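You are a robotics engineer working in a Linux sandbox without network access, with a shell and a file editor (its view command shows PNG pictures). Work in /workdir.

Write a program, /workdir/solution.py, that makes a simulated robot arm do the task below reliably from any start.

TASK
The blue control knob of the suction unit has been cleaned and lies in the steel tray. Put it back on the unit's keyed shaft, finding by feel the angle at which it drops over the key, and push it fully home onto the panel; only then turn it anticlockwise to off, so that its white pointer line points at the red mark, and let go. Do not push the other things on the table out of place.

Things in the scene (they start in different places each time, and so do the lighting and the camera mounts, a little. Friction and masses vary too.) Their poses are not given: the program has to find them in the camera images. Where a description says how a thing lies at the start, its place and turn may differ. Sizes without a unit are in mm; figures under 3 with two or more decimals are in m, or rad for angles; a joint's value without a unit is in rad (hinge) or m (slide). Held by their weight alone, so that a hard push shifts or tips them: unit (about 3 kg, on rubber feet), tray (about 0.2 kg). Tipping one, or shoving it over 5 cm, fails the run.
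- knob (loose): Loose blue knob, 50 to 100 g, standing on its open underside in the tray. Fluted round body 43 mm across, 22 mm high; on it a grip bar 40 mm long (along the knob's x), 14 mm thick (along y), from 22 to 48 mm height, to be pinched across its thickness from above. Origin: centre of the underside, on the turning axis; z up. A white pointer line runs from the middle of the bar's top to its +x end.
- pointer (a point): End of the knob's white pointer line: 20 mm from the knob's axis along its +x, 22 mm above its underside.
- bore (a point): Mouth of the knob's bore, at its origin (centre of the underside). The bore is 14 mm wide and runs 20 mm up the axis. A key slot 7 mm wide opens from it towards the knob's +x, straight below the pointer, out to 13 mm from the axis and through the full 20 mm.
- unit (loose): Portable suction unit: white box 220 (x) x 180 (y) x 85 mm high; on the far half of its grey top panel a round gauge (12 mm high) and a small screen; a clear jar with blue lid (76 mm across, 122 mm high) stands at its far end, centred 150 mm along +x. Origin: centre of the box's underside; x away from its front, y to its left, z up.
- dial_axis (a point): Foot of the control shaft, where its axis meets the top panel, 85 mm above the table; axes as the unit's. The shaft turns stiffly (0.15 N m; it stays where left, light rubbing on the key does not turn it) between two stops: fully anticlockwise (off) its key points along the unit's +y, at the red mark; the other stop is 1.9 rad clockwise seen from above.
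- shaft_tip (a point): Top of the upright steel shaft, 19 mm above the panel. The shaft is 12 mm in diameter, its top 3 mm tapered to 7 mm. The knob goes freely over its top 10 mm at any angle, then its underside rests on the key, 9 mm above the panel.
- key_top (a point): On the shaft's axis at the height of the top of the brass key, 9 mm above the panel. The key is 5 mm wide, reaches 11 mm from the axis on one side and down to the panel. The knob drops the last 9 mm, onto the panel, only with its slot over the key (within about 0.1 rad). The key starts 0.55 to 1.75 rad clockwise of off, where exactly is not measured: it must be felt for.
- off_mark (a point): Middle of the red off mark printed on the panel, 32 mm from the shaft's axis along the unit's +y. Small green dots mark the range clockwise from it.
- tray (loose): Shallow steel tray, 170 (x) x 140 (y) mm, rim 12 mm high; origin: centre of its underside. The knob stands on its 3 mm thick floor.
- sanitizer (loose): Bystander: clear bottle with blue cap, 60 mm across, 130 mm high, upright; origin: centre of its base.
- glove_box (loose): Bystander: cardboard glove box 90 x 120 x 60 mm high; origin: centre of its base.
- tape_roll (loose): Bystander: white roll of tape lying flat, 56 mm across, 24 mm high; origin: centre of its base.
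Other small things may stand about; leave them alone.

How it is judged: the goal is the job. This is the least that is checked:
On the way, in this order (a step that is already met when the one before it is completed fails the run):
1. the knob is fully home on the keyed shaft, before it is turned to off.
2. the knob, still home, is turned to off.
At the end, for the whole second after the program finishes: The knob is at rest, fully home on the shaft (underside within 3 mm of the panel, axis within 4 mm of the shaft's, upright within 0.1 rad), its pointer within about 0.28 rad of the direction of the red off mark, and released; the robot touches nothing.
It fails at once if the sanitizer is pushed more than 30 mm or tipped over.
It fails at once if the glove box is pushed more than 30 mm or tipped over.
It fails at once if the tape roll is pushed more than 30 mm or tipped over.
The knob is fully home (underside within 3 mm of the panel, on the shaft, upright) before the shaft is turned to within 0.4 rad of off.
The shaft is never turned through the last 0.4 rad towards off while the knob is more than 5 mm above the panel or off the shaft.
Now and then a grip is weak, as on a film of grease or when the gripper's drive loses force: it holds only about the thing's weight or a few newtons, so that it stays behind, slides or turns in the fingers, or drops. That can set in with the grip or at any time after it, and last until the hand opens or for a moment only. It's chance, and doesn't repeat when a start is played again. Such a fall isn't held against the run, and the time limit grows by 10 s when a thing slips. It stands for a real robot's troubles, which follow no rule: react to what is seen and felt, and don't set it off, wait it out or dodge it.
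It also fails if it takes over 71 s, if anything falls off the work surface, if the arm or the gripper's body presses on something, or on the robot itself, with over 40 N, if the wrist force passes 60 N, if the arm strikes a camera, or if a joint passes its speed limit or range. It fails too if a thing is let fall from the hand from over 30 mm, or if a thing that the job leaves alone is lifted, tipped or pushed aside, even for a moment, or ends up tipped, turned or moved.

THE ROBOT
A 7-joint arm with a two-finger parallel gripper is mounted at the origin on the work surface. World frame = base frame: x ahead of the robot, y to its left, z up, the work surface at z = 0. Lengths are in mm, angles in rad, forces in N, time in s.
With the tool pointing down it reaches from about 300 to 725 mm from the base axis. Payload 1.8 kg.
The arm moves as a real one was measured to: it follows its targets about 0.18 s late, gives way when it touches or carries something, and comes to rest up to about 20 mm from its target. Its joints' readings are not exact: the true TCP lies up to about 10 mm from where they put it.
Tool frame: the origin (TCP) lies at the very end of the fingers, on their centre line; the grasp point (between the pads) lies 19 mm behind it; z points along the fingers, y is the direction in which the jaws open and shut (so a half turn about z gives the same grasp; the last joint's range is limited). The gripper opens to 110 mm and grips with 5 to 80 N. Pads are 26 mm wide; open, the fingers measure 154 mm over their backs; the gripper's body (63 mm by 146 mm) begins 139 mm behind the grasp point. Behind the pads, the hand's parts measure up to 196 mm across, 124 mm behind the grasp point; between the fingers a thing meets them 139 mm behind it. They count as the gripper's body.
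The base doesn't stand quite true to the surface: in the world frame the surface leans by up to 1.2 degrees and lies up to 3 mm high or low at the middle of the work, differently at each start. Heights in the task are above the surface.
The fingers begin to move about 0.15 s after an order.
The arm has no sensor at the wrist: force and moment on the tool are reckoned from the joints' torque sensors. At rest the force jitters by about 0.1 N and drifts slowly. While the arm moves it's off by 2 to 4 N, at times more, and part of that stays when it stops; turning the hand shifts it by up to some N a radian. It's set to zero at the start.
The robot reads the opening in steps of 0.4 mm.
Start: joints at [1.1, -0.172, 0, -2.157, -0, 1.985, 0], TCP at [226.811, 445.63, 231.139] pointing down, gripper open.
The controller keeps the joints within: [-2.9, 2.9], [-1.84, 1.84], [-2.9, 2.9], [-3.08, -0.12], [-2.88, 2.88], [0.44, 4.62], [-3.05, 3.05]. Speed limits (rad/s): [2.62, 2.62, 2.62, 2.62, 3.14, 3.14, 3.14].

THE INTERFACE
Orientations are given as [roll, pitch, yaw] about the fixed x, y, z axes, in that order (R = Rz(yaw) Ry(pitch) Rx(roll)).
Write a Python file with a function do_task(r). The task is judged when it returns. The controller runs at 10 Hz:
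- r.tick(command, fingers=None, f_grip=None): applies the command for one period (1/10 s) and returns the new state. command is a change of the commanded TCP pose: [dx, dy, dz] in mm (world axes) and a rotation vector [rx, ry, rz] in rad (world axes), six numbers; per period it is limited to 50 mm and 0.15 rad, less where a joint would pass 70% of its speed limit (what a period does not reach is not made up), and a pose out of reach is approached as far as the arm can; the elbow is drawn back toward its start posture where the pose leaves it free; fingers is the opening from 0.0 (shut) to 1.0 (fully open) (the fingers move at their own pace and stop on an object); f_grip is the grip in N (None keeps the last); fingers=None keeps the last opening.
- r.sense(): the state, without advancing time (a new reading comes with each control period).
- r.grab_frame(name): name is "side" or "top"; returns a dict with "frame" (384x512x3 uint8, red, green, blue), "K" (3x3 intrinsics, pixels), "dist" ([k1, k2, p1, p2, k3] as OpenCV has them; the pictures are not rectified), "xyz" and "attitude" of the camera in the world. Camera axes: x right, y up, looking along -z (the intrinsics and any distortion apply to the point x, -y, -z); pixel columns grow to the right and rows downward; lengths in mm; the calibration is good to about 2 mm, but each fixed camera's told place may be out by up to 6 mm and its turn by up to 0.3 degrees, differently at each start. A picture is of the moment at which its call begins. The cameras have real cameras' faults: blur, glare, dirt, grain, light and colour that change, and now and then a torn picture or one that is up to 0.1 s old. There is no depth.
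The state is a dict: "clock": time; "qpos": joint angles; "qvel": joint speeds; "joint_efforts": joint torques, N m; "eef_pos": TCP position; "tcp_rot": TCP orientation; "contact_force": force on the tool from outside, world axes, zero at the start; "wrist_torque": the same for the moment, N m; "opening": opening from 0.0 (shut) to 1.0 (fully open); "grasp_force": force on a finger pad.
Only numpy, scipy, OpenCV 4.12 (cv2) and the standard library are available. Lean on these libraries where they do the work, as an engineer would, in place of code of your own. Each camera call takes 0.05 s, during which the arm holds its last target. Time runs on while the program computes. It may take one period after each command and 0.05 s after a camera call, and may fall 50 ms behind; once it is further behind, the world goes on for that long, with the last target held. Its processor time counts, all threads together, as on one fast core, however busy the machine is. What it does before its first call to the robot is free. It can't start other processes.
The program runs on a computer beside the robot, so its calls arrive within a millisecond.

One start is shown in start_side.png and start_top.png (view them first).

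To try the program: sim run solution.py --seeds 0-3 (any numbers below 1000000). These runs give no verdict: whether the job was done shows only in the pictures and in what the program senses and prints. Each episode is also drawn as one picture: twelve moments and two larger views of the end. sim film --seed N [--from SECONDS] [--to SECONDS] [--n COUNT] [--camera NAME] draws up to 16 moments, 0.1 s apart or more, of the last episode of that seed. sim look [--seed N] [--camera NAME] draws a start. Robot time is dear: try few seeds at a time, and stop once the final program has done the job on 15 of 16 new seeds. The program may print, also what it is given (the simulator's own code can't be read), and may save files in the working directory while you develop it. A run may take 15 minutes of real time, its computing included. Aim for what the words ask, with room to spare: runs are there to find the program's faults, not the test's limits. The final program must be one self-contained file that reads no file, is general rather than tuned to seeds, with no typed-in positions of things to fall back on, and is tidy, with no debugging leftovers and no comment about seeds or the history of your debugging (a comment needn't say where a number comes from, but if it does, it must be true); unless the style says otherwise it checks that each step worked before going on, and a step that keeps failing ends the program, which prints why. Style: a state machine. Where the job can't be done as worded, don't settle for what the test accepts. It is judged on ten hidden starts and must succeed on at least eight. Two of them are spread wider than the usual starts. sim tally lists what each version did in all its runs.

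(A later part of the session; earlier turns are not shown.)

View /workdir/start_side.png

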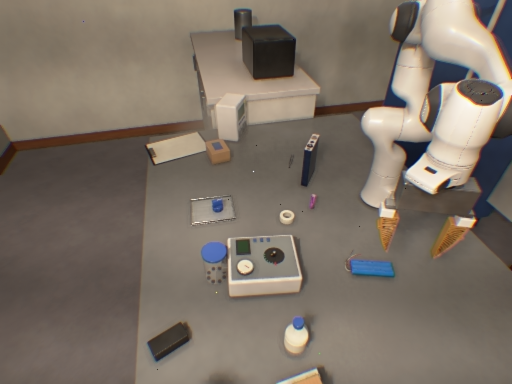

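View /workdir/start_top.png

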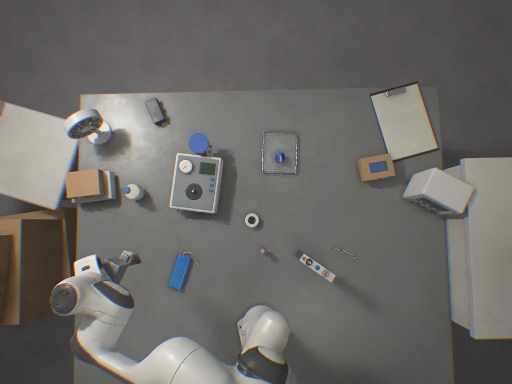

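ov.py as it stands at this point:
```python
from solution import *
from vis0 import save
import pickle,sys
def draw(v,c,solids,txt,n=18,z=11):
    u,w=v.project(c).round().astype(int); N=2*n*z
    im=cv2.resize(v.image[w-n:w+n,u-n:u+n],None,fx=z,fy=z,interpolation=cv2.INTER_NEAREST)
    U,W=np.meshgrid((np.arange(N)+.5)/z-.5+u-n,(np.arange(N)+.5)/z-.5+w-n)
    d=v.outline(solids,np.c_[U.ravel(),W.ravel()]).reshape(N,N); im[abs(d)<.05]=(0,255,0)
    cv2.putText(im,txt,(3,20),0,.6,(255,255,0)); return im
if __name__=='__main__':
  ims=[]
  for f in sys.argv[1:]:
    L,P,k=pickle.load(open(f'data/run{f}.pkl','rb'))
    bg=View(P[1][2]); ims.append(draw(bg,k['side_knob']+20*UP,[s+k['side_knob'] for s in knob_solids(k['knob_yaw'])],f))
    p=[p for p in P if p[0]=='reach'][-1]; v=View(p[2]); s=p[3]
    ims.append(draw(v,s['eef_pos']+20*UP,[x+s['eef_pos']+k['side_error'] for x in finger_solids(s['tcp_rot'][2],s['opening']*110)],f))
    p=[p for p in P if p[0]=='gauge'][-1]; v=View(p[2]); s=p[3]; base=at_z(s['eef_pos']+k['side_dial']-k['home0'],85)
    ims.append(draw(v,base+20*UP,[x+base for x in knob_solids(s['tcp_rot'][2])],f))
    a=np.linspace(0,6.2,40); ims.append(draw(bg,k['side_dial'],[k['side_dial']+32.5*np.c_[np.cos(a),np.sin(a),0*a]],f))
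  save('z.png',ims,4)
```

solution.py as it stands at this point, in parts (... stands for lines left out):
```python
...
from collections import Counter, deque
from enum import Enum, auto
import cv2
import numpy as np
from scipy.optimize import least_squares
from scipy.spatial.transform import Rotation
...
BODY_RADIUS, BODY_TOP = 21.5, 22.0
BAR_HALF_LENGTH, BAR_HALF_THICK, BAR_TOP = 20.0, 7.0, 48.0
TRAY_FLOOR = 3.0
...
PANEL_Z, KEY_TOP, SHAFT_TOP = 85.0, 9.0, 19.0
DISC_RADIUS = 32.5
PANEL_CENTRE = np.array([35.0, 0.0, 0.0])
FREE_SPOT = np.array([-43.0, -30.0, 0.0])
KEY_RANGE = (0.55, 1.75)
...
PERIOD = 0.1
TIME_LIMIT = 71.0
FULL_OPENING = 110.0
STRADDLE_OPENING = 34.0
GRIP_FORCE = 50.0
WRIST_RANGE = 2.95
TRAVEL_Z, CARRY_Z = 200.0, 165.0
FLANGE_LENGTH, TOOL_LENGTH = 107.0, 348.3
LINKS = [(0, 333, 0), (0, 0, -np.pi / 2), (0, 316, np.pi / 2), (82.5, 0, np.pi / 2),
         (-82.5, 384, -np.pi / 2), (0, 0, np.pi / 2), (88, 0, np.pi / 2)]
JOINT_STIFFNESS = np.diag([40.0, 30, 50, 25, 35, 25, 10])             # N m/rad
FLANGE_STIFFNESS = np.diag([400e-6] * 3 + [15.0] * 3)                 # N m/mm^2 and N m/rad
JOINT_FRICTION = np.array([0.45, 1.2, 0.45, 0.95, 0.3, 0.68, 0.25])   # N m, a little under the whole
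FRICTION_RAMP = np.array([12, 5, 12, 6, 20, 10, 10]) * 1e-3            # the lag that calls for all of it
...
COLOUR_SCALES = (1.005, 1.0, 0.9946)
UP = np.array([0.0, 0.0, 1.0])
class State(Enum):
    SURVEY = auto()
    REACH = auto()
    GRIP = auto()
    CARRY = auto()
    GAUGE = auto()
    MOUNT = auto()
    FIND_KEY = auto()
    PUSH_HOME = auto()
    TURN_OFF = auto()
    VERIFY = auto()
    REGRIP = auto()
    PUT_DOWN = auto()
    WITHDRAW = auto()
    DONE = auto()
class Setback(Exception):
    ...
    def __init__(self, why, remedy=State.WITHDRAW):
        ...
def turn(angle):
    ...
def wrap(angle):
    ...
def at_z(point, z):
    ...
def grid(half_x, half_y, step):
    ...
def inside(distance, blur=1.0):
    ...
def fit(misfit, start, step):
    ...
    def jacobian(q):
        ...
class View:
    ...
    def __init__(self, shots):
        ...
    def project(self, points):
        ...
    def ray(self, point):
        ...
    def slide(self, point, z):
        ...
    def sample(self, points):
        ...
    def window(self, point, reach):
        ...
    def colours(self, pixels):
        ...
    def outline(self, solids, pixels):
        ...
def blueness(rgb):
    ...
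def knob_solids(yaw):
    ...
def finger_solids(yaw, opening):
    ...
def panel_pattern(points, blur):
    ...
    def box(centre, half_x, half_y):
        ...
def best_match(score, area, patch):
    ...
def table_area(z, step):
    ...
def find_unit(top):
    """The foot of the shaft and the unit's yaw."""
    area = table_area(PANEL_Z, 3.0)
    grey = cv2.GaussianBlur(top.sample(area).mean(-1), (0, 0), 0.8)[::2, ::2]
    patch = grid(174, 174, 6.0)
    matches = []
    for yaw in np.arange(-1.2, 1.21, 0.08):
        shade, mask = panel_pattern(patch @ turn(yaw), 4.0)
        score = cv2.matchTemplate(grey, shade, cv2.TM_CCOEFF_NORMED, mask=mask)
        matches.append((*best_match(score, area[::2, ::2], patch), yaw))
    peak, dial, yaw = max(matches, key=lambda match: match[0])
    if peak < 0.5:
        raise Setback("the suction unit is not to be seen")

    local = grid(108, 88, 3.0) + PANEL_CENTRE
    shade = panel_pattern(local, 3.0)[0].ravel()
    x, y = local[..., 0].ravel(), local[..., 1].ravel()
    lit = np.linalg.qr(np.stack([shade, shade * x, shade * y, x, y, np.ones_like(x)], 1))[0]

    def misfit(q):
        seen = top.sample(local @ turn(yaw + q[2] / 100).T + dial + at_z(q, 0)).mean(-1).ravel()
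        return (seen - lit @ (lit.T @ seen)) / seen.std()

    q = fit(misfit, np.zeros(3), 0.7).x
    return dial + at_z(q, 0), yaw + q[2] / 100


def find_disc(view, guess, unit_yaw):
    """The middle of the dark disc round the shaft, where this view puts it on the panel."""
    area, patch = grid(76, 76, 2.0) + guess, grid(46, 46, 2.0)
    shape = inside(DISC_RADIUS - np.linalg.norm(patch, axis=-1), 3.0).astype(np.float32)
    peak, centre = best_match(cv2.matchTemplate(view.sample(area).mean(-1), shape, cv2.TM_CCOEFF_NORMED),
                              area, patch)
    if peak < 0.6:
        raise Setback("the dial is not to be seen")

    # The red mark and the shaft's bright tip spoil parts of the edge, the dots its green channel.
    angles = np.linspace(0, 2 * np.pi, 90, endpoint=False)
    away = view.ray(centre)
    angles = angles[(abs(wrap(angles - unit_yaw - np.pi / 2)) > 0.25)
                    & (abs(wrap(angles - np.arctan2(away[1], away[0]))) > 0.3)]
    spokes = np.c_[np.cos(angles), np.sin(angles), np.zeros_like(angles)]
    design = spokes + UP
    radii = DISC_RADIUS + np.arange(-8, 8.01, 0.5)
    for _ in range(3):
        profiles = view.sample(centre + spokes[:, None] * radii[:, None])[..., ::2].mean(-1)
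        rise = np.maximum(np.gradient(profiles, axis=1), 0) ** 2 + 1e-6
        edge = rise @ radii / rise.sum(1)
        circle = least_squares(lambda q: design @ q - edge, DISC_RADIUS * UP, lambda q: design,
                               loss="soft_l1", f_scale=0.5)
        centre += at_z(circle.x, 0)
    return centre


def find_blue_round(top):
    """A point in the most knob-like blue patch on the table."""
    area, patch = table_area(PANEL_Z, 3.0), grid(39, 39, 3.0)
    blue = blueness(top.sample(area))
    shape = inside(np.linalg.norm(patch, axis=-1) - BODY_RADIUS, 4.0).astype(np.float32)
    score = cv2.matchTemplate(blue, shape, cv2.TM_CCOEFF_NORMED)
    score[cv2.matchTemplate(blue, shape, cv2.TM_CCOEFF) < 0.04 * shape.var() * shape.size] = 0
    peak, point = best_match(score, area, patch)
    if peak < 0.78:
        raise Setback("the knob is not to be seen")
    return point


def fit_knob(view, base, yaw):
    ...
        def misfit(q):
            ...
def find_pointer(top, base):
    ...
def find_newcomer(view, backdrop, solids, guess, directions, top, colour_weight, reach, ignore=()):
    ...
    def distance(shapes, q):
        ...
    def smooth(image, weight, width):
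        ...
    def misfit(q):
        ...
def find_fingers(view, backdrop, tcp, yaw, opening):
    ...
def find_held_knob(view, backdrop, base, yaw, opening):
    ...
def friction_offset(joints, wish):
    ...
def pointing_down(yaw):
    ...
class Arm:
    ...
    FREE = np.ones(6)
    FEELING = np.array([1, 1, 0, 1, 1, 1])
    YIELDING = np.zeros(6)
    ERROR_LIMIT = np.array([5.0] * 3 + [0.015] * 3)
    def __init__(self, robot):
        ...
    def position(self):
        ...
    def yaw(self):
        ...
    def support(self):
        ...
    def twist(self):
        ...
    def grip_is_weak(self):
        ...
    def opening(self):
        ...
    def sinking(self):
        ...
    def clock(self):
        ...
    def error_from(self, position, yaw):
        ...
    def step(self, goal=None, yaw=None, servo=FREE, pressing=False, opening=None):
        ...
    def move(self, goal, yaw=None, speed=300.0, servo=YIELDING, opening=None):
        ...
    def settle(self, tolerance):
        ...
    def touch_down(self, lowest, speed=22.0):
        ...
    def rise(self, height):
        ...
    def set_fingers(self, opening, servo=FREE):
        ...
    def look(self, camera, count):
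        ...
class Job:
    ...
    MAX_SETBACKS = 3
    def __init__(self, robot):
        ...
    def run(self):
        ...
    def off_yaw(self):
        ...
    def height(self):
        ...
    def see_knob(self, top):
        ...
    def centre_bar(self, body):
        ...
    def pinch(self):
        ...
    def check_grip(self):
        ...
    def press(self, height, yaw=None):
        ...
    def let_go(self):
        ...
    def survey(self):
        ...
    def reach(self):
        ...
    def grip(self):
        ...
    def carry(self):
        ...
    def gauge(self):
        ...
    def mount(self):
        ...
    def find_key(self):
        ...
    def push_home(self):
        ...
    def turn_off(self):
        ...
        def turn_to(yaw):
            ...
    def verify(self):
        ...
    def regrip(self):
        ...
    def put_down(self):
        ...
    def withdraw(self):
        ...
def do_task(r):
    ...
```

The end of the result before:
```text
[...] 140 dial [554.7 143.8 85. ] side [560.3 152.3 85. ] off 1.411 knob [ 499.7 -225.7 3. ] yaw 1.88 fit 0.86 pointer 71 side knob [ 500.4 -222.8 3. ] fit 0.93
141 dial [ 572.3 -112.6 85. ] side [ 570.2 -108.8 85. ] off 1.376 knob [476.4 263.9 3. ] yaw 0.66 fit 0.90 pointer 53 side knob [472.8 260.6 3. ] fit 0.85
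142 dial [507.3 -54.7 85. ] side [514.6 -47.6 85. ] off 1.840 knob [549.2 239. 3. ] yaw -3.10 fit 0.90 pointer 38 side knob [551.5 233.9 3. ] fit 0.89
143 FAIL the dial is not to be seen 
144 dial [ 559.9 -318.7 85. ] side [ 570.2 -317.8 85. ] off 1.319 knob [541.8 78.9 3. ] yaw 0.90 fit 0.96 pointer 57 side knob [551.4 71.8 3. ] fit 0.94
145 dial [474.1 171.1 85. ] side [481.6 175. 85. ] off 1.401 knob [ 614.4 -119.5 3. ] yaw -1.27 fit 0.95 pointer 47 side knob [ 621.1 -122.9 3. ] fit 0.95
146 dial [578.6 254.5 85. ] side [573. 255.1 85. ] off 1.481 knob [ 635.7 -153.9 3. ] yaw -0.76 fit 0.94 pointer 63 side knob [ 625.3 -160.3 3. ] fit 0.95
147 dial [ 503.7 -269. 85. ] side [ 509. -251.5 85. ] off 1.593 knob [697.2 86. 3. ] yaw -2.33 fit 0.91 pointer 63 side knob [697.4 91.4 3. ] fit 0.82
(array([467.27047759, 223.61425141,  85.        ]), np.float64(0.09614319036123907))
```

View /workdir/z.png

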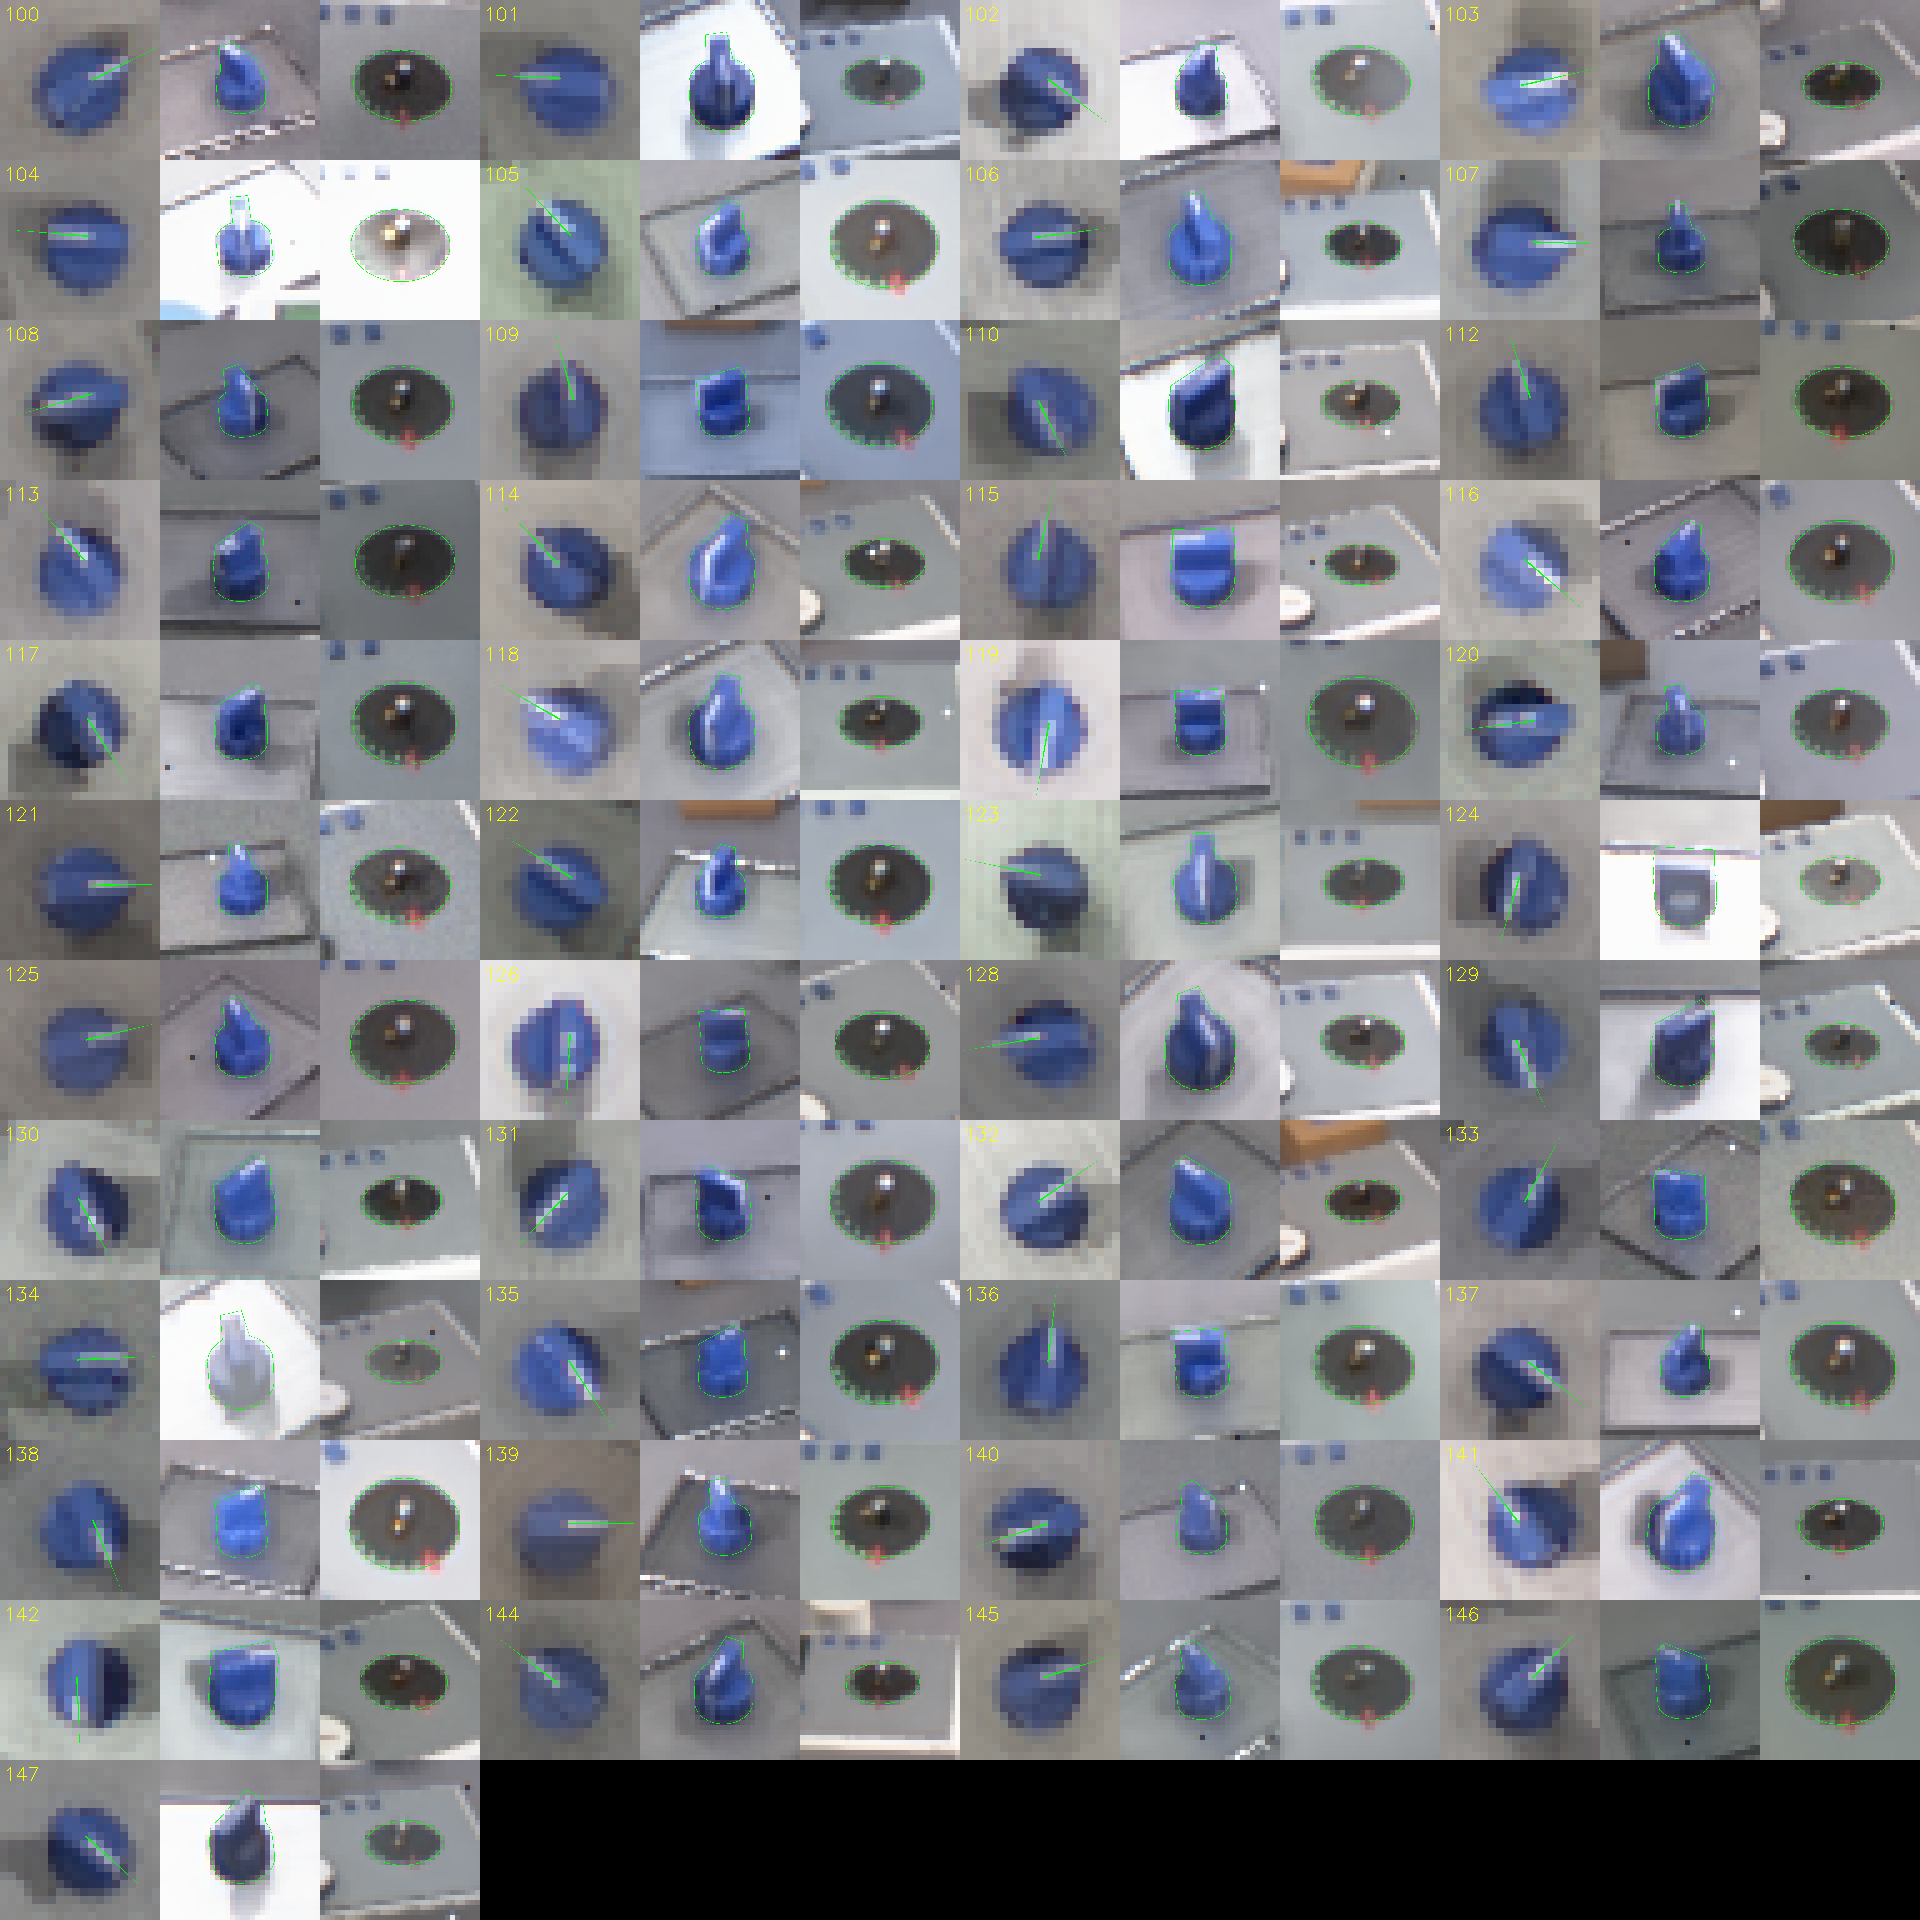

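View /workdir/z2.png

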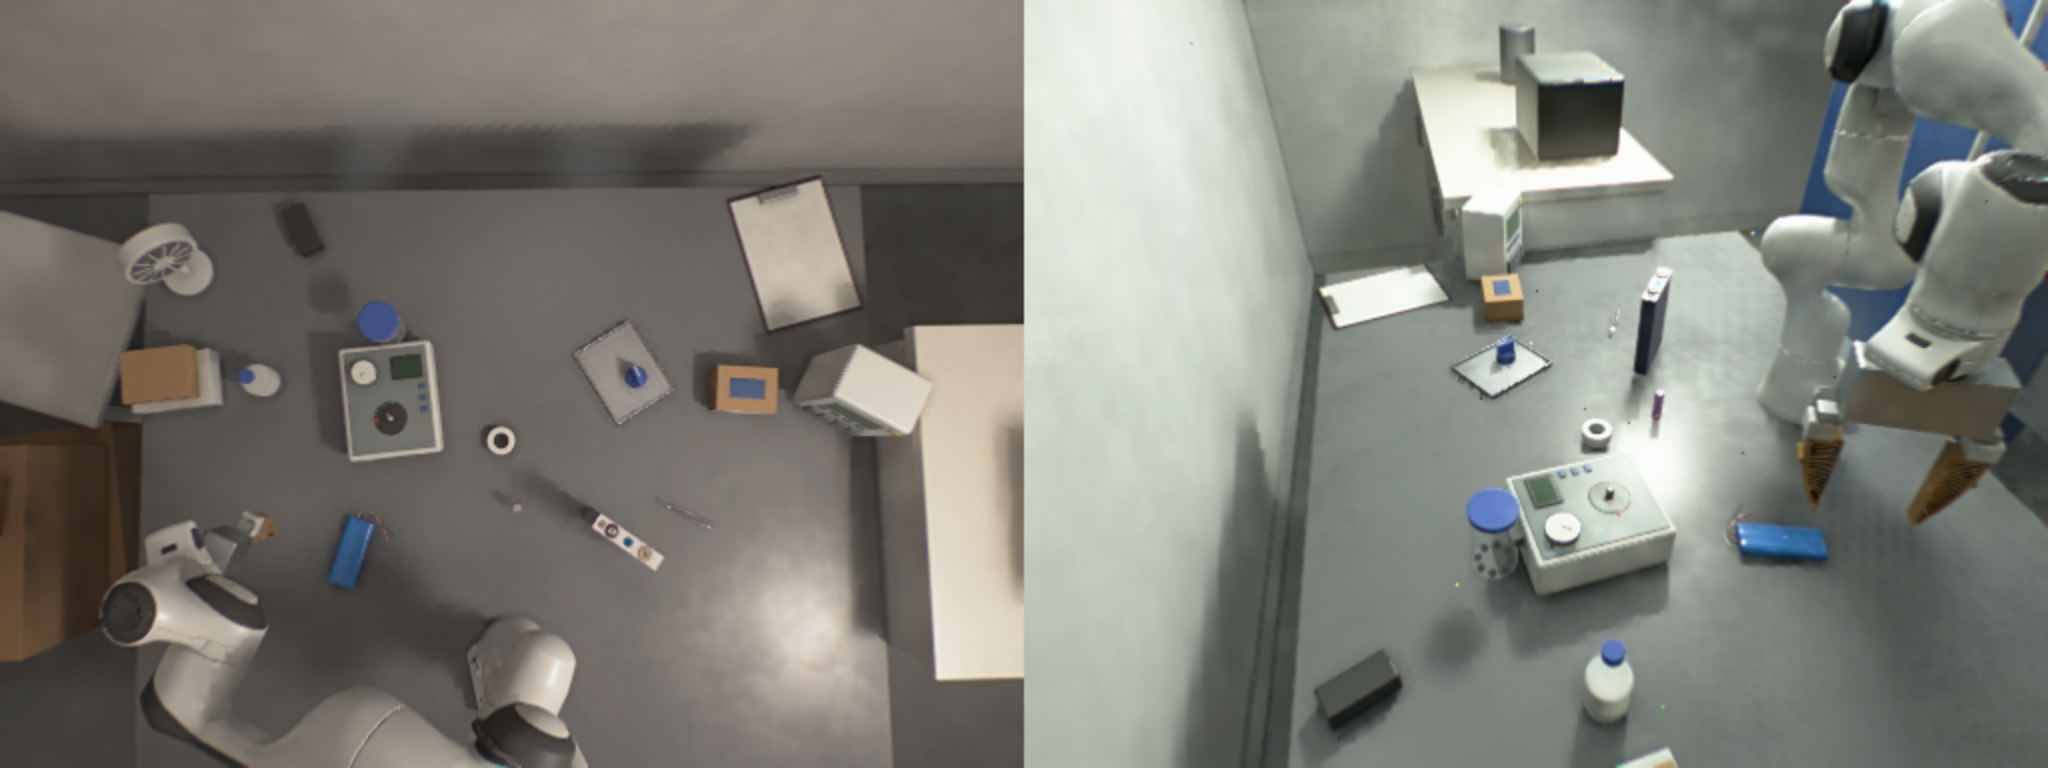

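```bash
cd /workdir; python3 -c "
from ov import *
ims=[]
for i in (111,143,104,124,102,134):
    s,fr=pickle.load(open(f'data/s{i}.pkl','rb')); t,sd=View(fr['top']),View(fr['side'])
    d,y=find_unit(t); ims.append(sd.sample(grid(130,110,.4)[::-1]@turn(y).T+d+turn(y)@[35,0,0]))
save('z.png',ims,3)"
```

View /workdir/z.png

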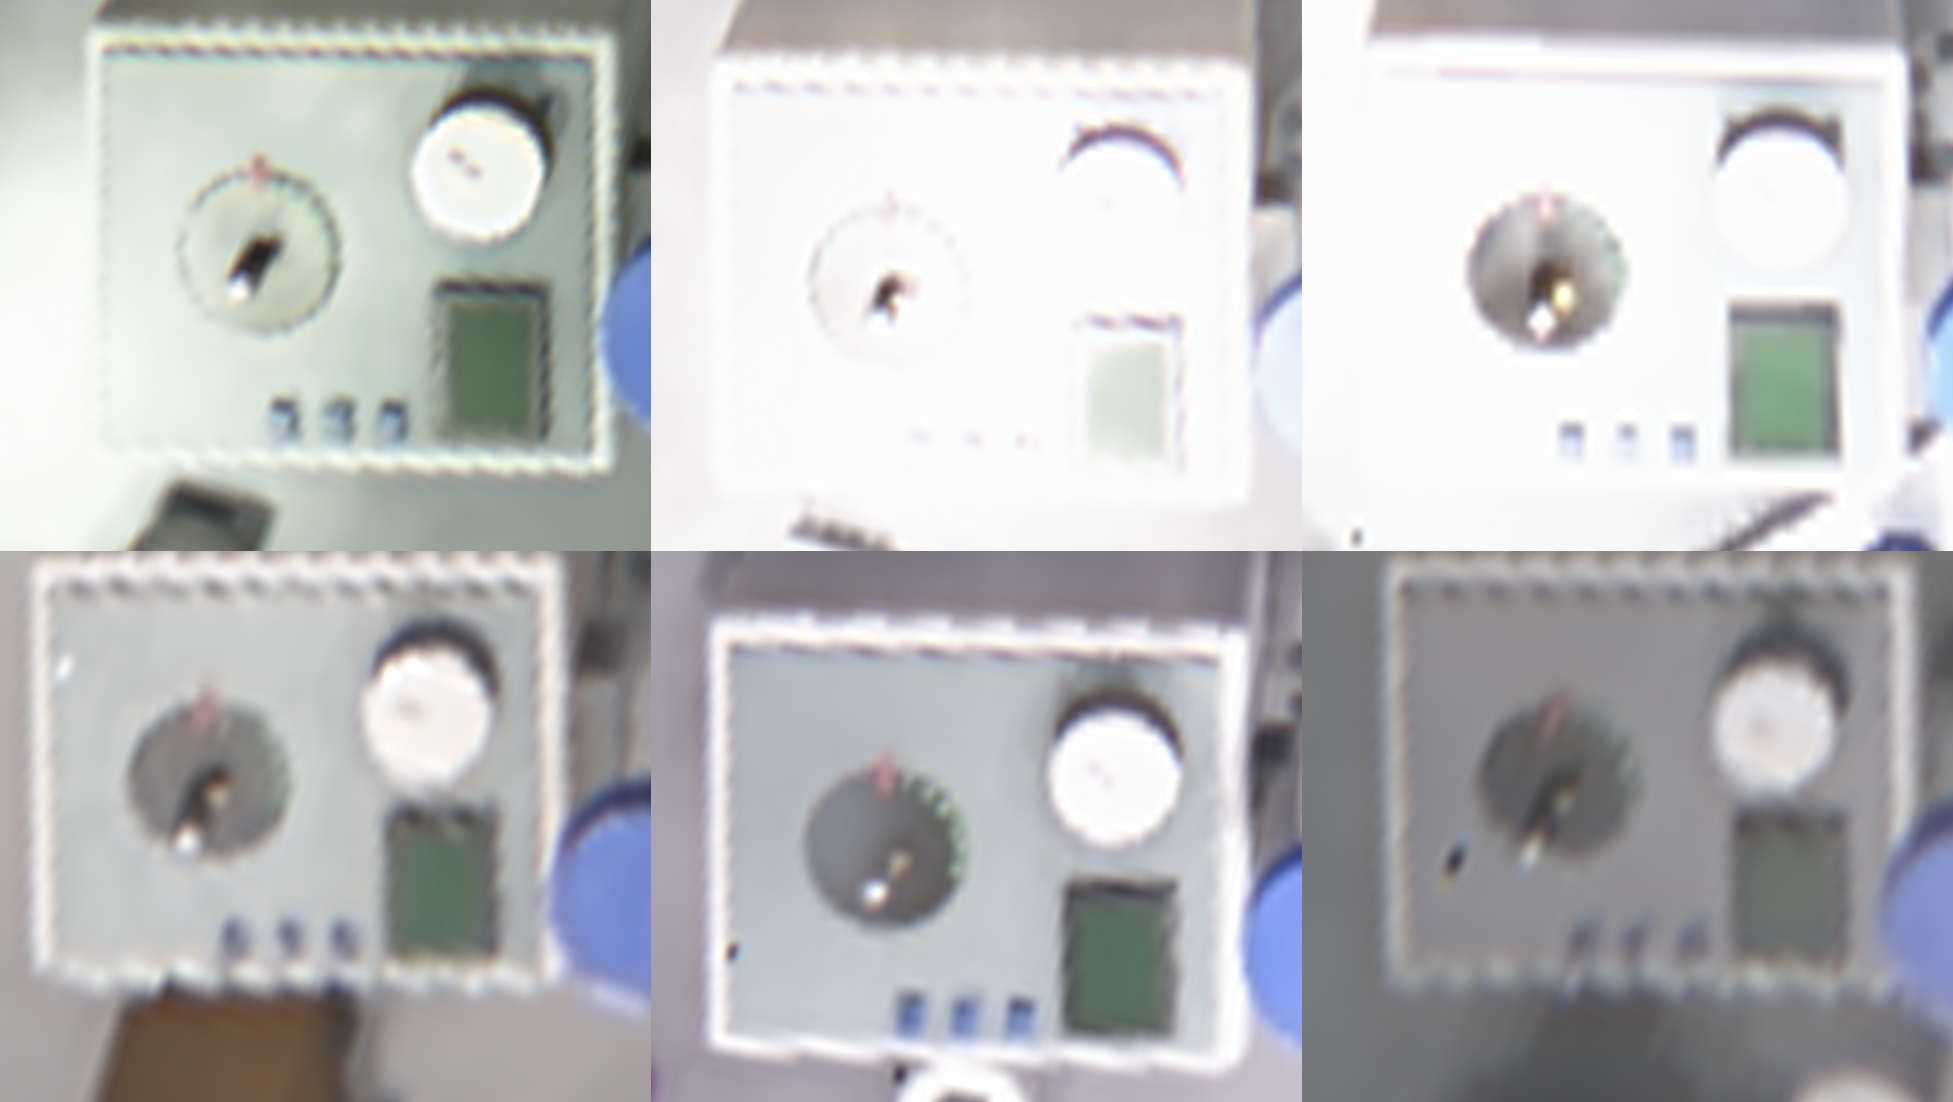

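```bash
cd /workdir; cp solution.py old.py; python3 - <<'E'
exec(open('ed.py').read())
between('def find_disc','def find_blue_round','''def find_disc(view, guess, unit_yaw):
    """The middle of the dark disc round the shaft, where this view puts it on the panel.

    Only the brightening outwards at its edge is used, which survives when glare whitens the disc.
    """
    # The red mark and the shaft's bright tip spoil parts of the edge, the dots its green channel.
    angles = np.linspace(0, 2 * np.pi, 90, endpoint=False)
    away = view.ray(guess)
    angles = angles[(abs(wrap(angles - unit_yaw - np.pi / 2)) > 0.25)
                    & (abs(wrap(angles - np.arctan2(away[1], away[0]))) > 0.3)]
    spokes = np.c_[np.cos(angles), np.sin(angles), np.zeros_like(angles)]

    def brightness(points):
        return view.sample(points)[..., ::2].mean(-1)

    centres = guess + grid(32, 32, 2.0).reshape(-1, 1, 3)
    steps = brightness(centres + (DISC_RADIUS + 3.5) * spokes) - brightness(centres + (DISC_RADIUS - 2) * spokes)
    scores = np.mean(steps / (abs(steps) + 4), 1)
    print("disc %.2f"%scores.max(),end=' ')
    if scores.max() < 0.2:
        raise Setback("the dial is not to be seen")

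    centre = centres[scores.argmax(), 0]
    radii = DISC_RADIUS + np.arange(-7, 7.01, 0.5)
    for _ in range(3):
        rise = np.maximum(np.gradient(brightness(centre + spokes[:, None] * radii[:, None]), axis=1), 0) ** 2 + 1e-6
        edge = rise @ radii / rise.sum(1)
        weight = np.minimum(np.sqrt(rise.sum(1) / np.median(rise.sum(1))), 1)
        design = weight[:, None] * (spokes + UP)
        circle = least_squares(lambda q: design @ q - weight * edge, DISC_RADIUS * UP, lambda q: design,
                               loss="soft_l1", f_scale=0.5)
        centre = centre + at_z(circle.x, 0)
    return centre


''')
rep('''    if peak < 0.5:
''','''    print("unit %.2f"%peak,end=' ')
    if peak < 0.5:
''')
rep('''    if peak < 0.78:
''','''    print("round %.2f"%peak,end=' ')
    if peak < 0.78:
''')
done()
E
cat > td.py <<'E'
from ov import *
import old
np.set_printoptions(precision=1,suppress=True)
ims=[]
for i in [*range(16),*range(100,127),*range(128,148)]:
    s,fr=pickle.load(open(f'data/s{i}.pkl','rb')); t,sd=View(fr['top']),View(fr['side']); print(i,end=' ')
    d,y=find_unit(t); d2=find_disc(t,d,y); e=find_disc(sd,d2,y); find_blue_round(t)
    try: print((d2-d)[:2],(e-old.find_disc(sd,d2,y))[:2])
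    except Exception: print()
    a=np.linspace(0,6.2,40)
    if i in(111,143,104): ims.append(draw(sd,e,[e+32.5*np.c_[np.cos(a),np.sin(a),0*a]],str(i),16,16))
save('z.png',ims,3)
E
python3 td.py
```

View /workdir/z.png

```text
0 unit 0.78 disc 0.91 disc 0.95 round 0.93 [0.4 0.1] [0. 0.]
1 unit 0.86 disc 0.92 disc 0.91 round 0.94 [ 1.1 -0.8] [ 0.1 -0. ]
2 unit 0.81 disc 0.94 disc 0.95 round 0.95 [-0.4 -1.3] [0. 0.]
3 unit 0.83 disc 0.92 disc 0.92 round 0.95 [-0.8 -1.8] [-0.   0.4]
4 unit 0.80 disc 0.92 disc 0.93 round 0.95 [0.  0.7] [0. 0.]
5 unit 0.88 disc 0.92 disc 0.93 round 0.93 [ 0.6 -2.8] [0.2 0.2]
6 unit 0.82 disc 0.92 disc 0.92 round 0.92 [ 0.1 -0. ] [0. 0.]
7 unit 0.83 disc 0.92 disc 0.92 round 0.94 [-0.9 -1.4] [0.1 0.1]
8 unit 0.89 disc 0.91 disc 0.93 round 0.95 [0.5 0.4] [0.  0.1]
9 unit 0.83 disc 0.94 disc 0.91 round 0.94 [ 0.9 -2.8] [0.1 0.1]
10 unit 0.84 disc 0.92 disc 0.91 round 0.94 [ 0.6 -1. ] [0.1 0.1]
11 unit 0.75 disc 0.94 disc 0.94 round 0.90 [1.4 0.8] [0.2 0.1]
12 unit 0.80 disc 0.94 disc 0.92 round 0.93 [-0.3 -0.2] [ 0.  -0.1]
13 unit 0.84 disc 0.92 disc 0.91 round 0.94 [-0.2 -1.9] [0. 0.]
14 unit 0.86 disc 0.93 disc 0.92 round 0.93 [-1.  -0.6] [0.3 0.2]
15 unit 0.86 disc 0.92 disc 0.92 round 0.95 [0.  0.1] [0.  0.1]
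100 unit 0.79 disc 0.91 disc 0.93 round 0.97 [ 1.3 -0.6] [0.1 0.1]
101 unit 0.85 disc 0.93 disc 0.91 round 0.96 [ 0.7 -0.5] [0.1 0.2]
102 unit 0.83 disc 0.92 disc 0.92 round 0.94 [0.1 0.5] [ 0.1 -0.1]
103 unit 0.81 disc 0.93 disc 0.91 round 0.94 [ 0.7 -1.2] [-0.  0.]
104 unit 0.86 disc 0.93 disc 0.92 round 0.95 [0.3 0.2] [0.1 0.1]
105 unit 0.79 disc 0.94 disc 0.95 round 0.96 [ 0.1 -1.4] [0.1 0.1]
106 unit 0.85 disc 0.93 disc 0.94 round 0.94 [-0.1 -1.8] [0.1 0.2]
107 unit 0.85 disc 0.93 disc 0.91 round 0.97 [ 0.4 -0.1] [0.1 0.1]
108 unit 0.84 disc 0.92 disc 0.93 round 0.93 [-0.9 -0.7] [0. 0.]
109 unit 0.87 disc 0.91 disc 0.94 round 0.94 [-0.3 -0.5] [0.  0.1]
110 unit 0.85 disc 0.92 disc 0.92 round 0.94 [ 0.6 -0.7] [0.4 0.9]
111 unit 0.85 disc 0.91 disc 0.88 round 0.95 
112 unit 0.83 disc 0.92 disc 0.92 round 0.96 [-0.8 -0.3] [0.1 0.1]
113 unit 0.87 disc 0.92 disc 0.91 round 0.96 [ 0.9 -0.7] [0.1 0.1]
114 unit 0.83 disc 0.91 disc 0.92 round 0.94 [-0.6 -1.5] [-0.   0.1]
115 unit 0.84 disc 0.89 disc 0.92 round 0.96 [-0.6 -1.6] [0.1 0.1]
116 unit 0.85 disc 0.93 disc 0.94 round 0.94 [ 1.4 -0.7] [0.  0.1]
117 unit 0.85 disc 0.92 disc 0.93 round 0.94 [-0.5  0.5] [0.1 0.1]
118 unit 0.84 disc 0.94 disc 0.93 round 0.95 [ 0.2 -2.3] [0.1 0.1]
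119 unit 0.87 disc 0.91 disc 0.91 round 0.93 [0.7 0.1] [0. 0.]
120 unit 0.86 disc 0.93 disc 0.93 round 0.92 [1.  0.4] [0.1 0.1]
121 unit 0.82 disc 0.89 disc 0.92 round 0.96 [-1.  -1.2] [0.1 0.2]
122 unit 0.84 disc 0.92 disc 0.95 round 0.96 [-1.5 -0.9] [0.  0.1]
123 unit 0.79 disc 0.88 disc 0.92 round 0.95 [-0.7 -1.7] [0. 0.]
124 unit 0.79 disc 0.93 disc 0.92 round 0.92 [ 0.7 -0.7] [ 0. -0.]
125 unit 0.89 disc 0.91 disc 0.94 round 0.97 [ 0.2 -0.8] [0.  0.1]
126 unit 0.82 disc 0.95 disc 0.94 round 0.92 [-0.3 -0.1] [0.1 0.2]
128 unit 0.79 disc 0.94 disc 0.93 round 0.95 [ 0.7 -0.5] [ 0.1 -0. ]
129 unit 0.82 disc 0.93 disc 0.90 round 0.94 [ 0.9 -1. ] [0.3 0.5]
130 unit 0.83 disc 0.93 disc 0.94 round 0.92 [-0.1 -2. ] [0.2 0.1]
131 unit 0.80 disc 0.93 disc 0.94 round 0.93 [1.1 0.1] [0.1 0.1]
132 unit 0.83 disc 0.93 disc 0.92 round 0.93 [ 0.1 -2. ] [-0.1  0.1]
133 unit 0.82 disc 0.93 disc 0.94 round 0.96 [ 0.6 -0.5] [0.1 0. ]
134 unit 0.82 disc 0.92 disc 0.85 round 0.94 [ 1.1 -0.4] [0.1 0.2]
135 unit 0.81 disc 0.92 disc 0.93 round 0.95 [ 1.5 -1.4] [0.1 0.1]
136 unit 0.84 disc 0.92 disc 0.93 round 0.96 [-0.  0.] [0.1 0.1]
137 unit 0.87 disc 0.91 disc 0.93 round 0.94 [-0.7 -0.8] [0.1 0.1]
138 unit 0.81 disc 0.93 disc 0.96 round 0.95 [-0.5 -1.1] [0.  0.1]
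139 unit 0.83 disc 0.91 disc 0.92 round 0.96 [-0.8 -0.8] [0. 0.]
140 unit 0.87 disc 0.93 disc 0.93 round 0.91 [-0.2 -0.9] [0.1 0.1]
141 unit 0.87 disc 0.93 disc 0.92 round 0.94 [ 0.7 -1.2] [0.1 0.1]
142 unit 0.82 disc 0.93 disc 0.92 round 0.93 [ 0.7 -1.2] [0.3 0.3]
143 unit 0.85 disc 0.93 disc 0.55 round 0.94 
144 unit 0.88 disc 0.90 disc 0.91 round 0.96 [ 0.7 -1.2] [0.3 0. ]
145 unit 0.78 disc 0.91 disc 0.94 round 0.96 [ 2.2 -0.6] [0. 0.]
146 unit 0.80 disc 0.93 disc 0.93 round 0.96 [-1.  -0.8] [0.  0.1]
147 unit 0.82 disc 0.93 disc 0.89 round 0.94 [ 0.5 -0. ] [0.1 0.1]
```

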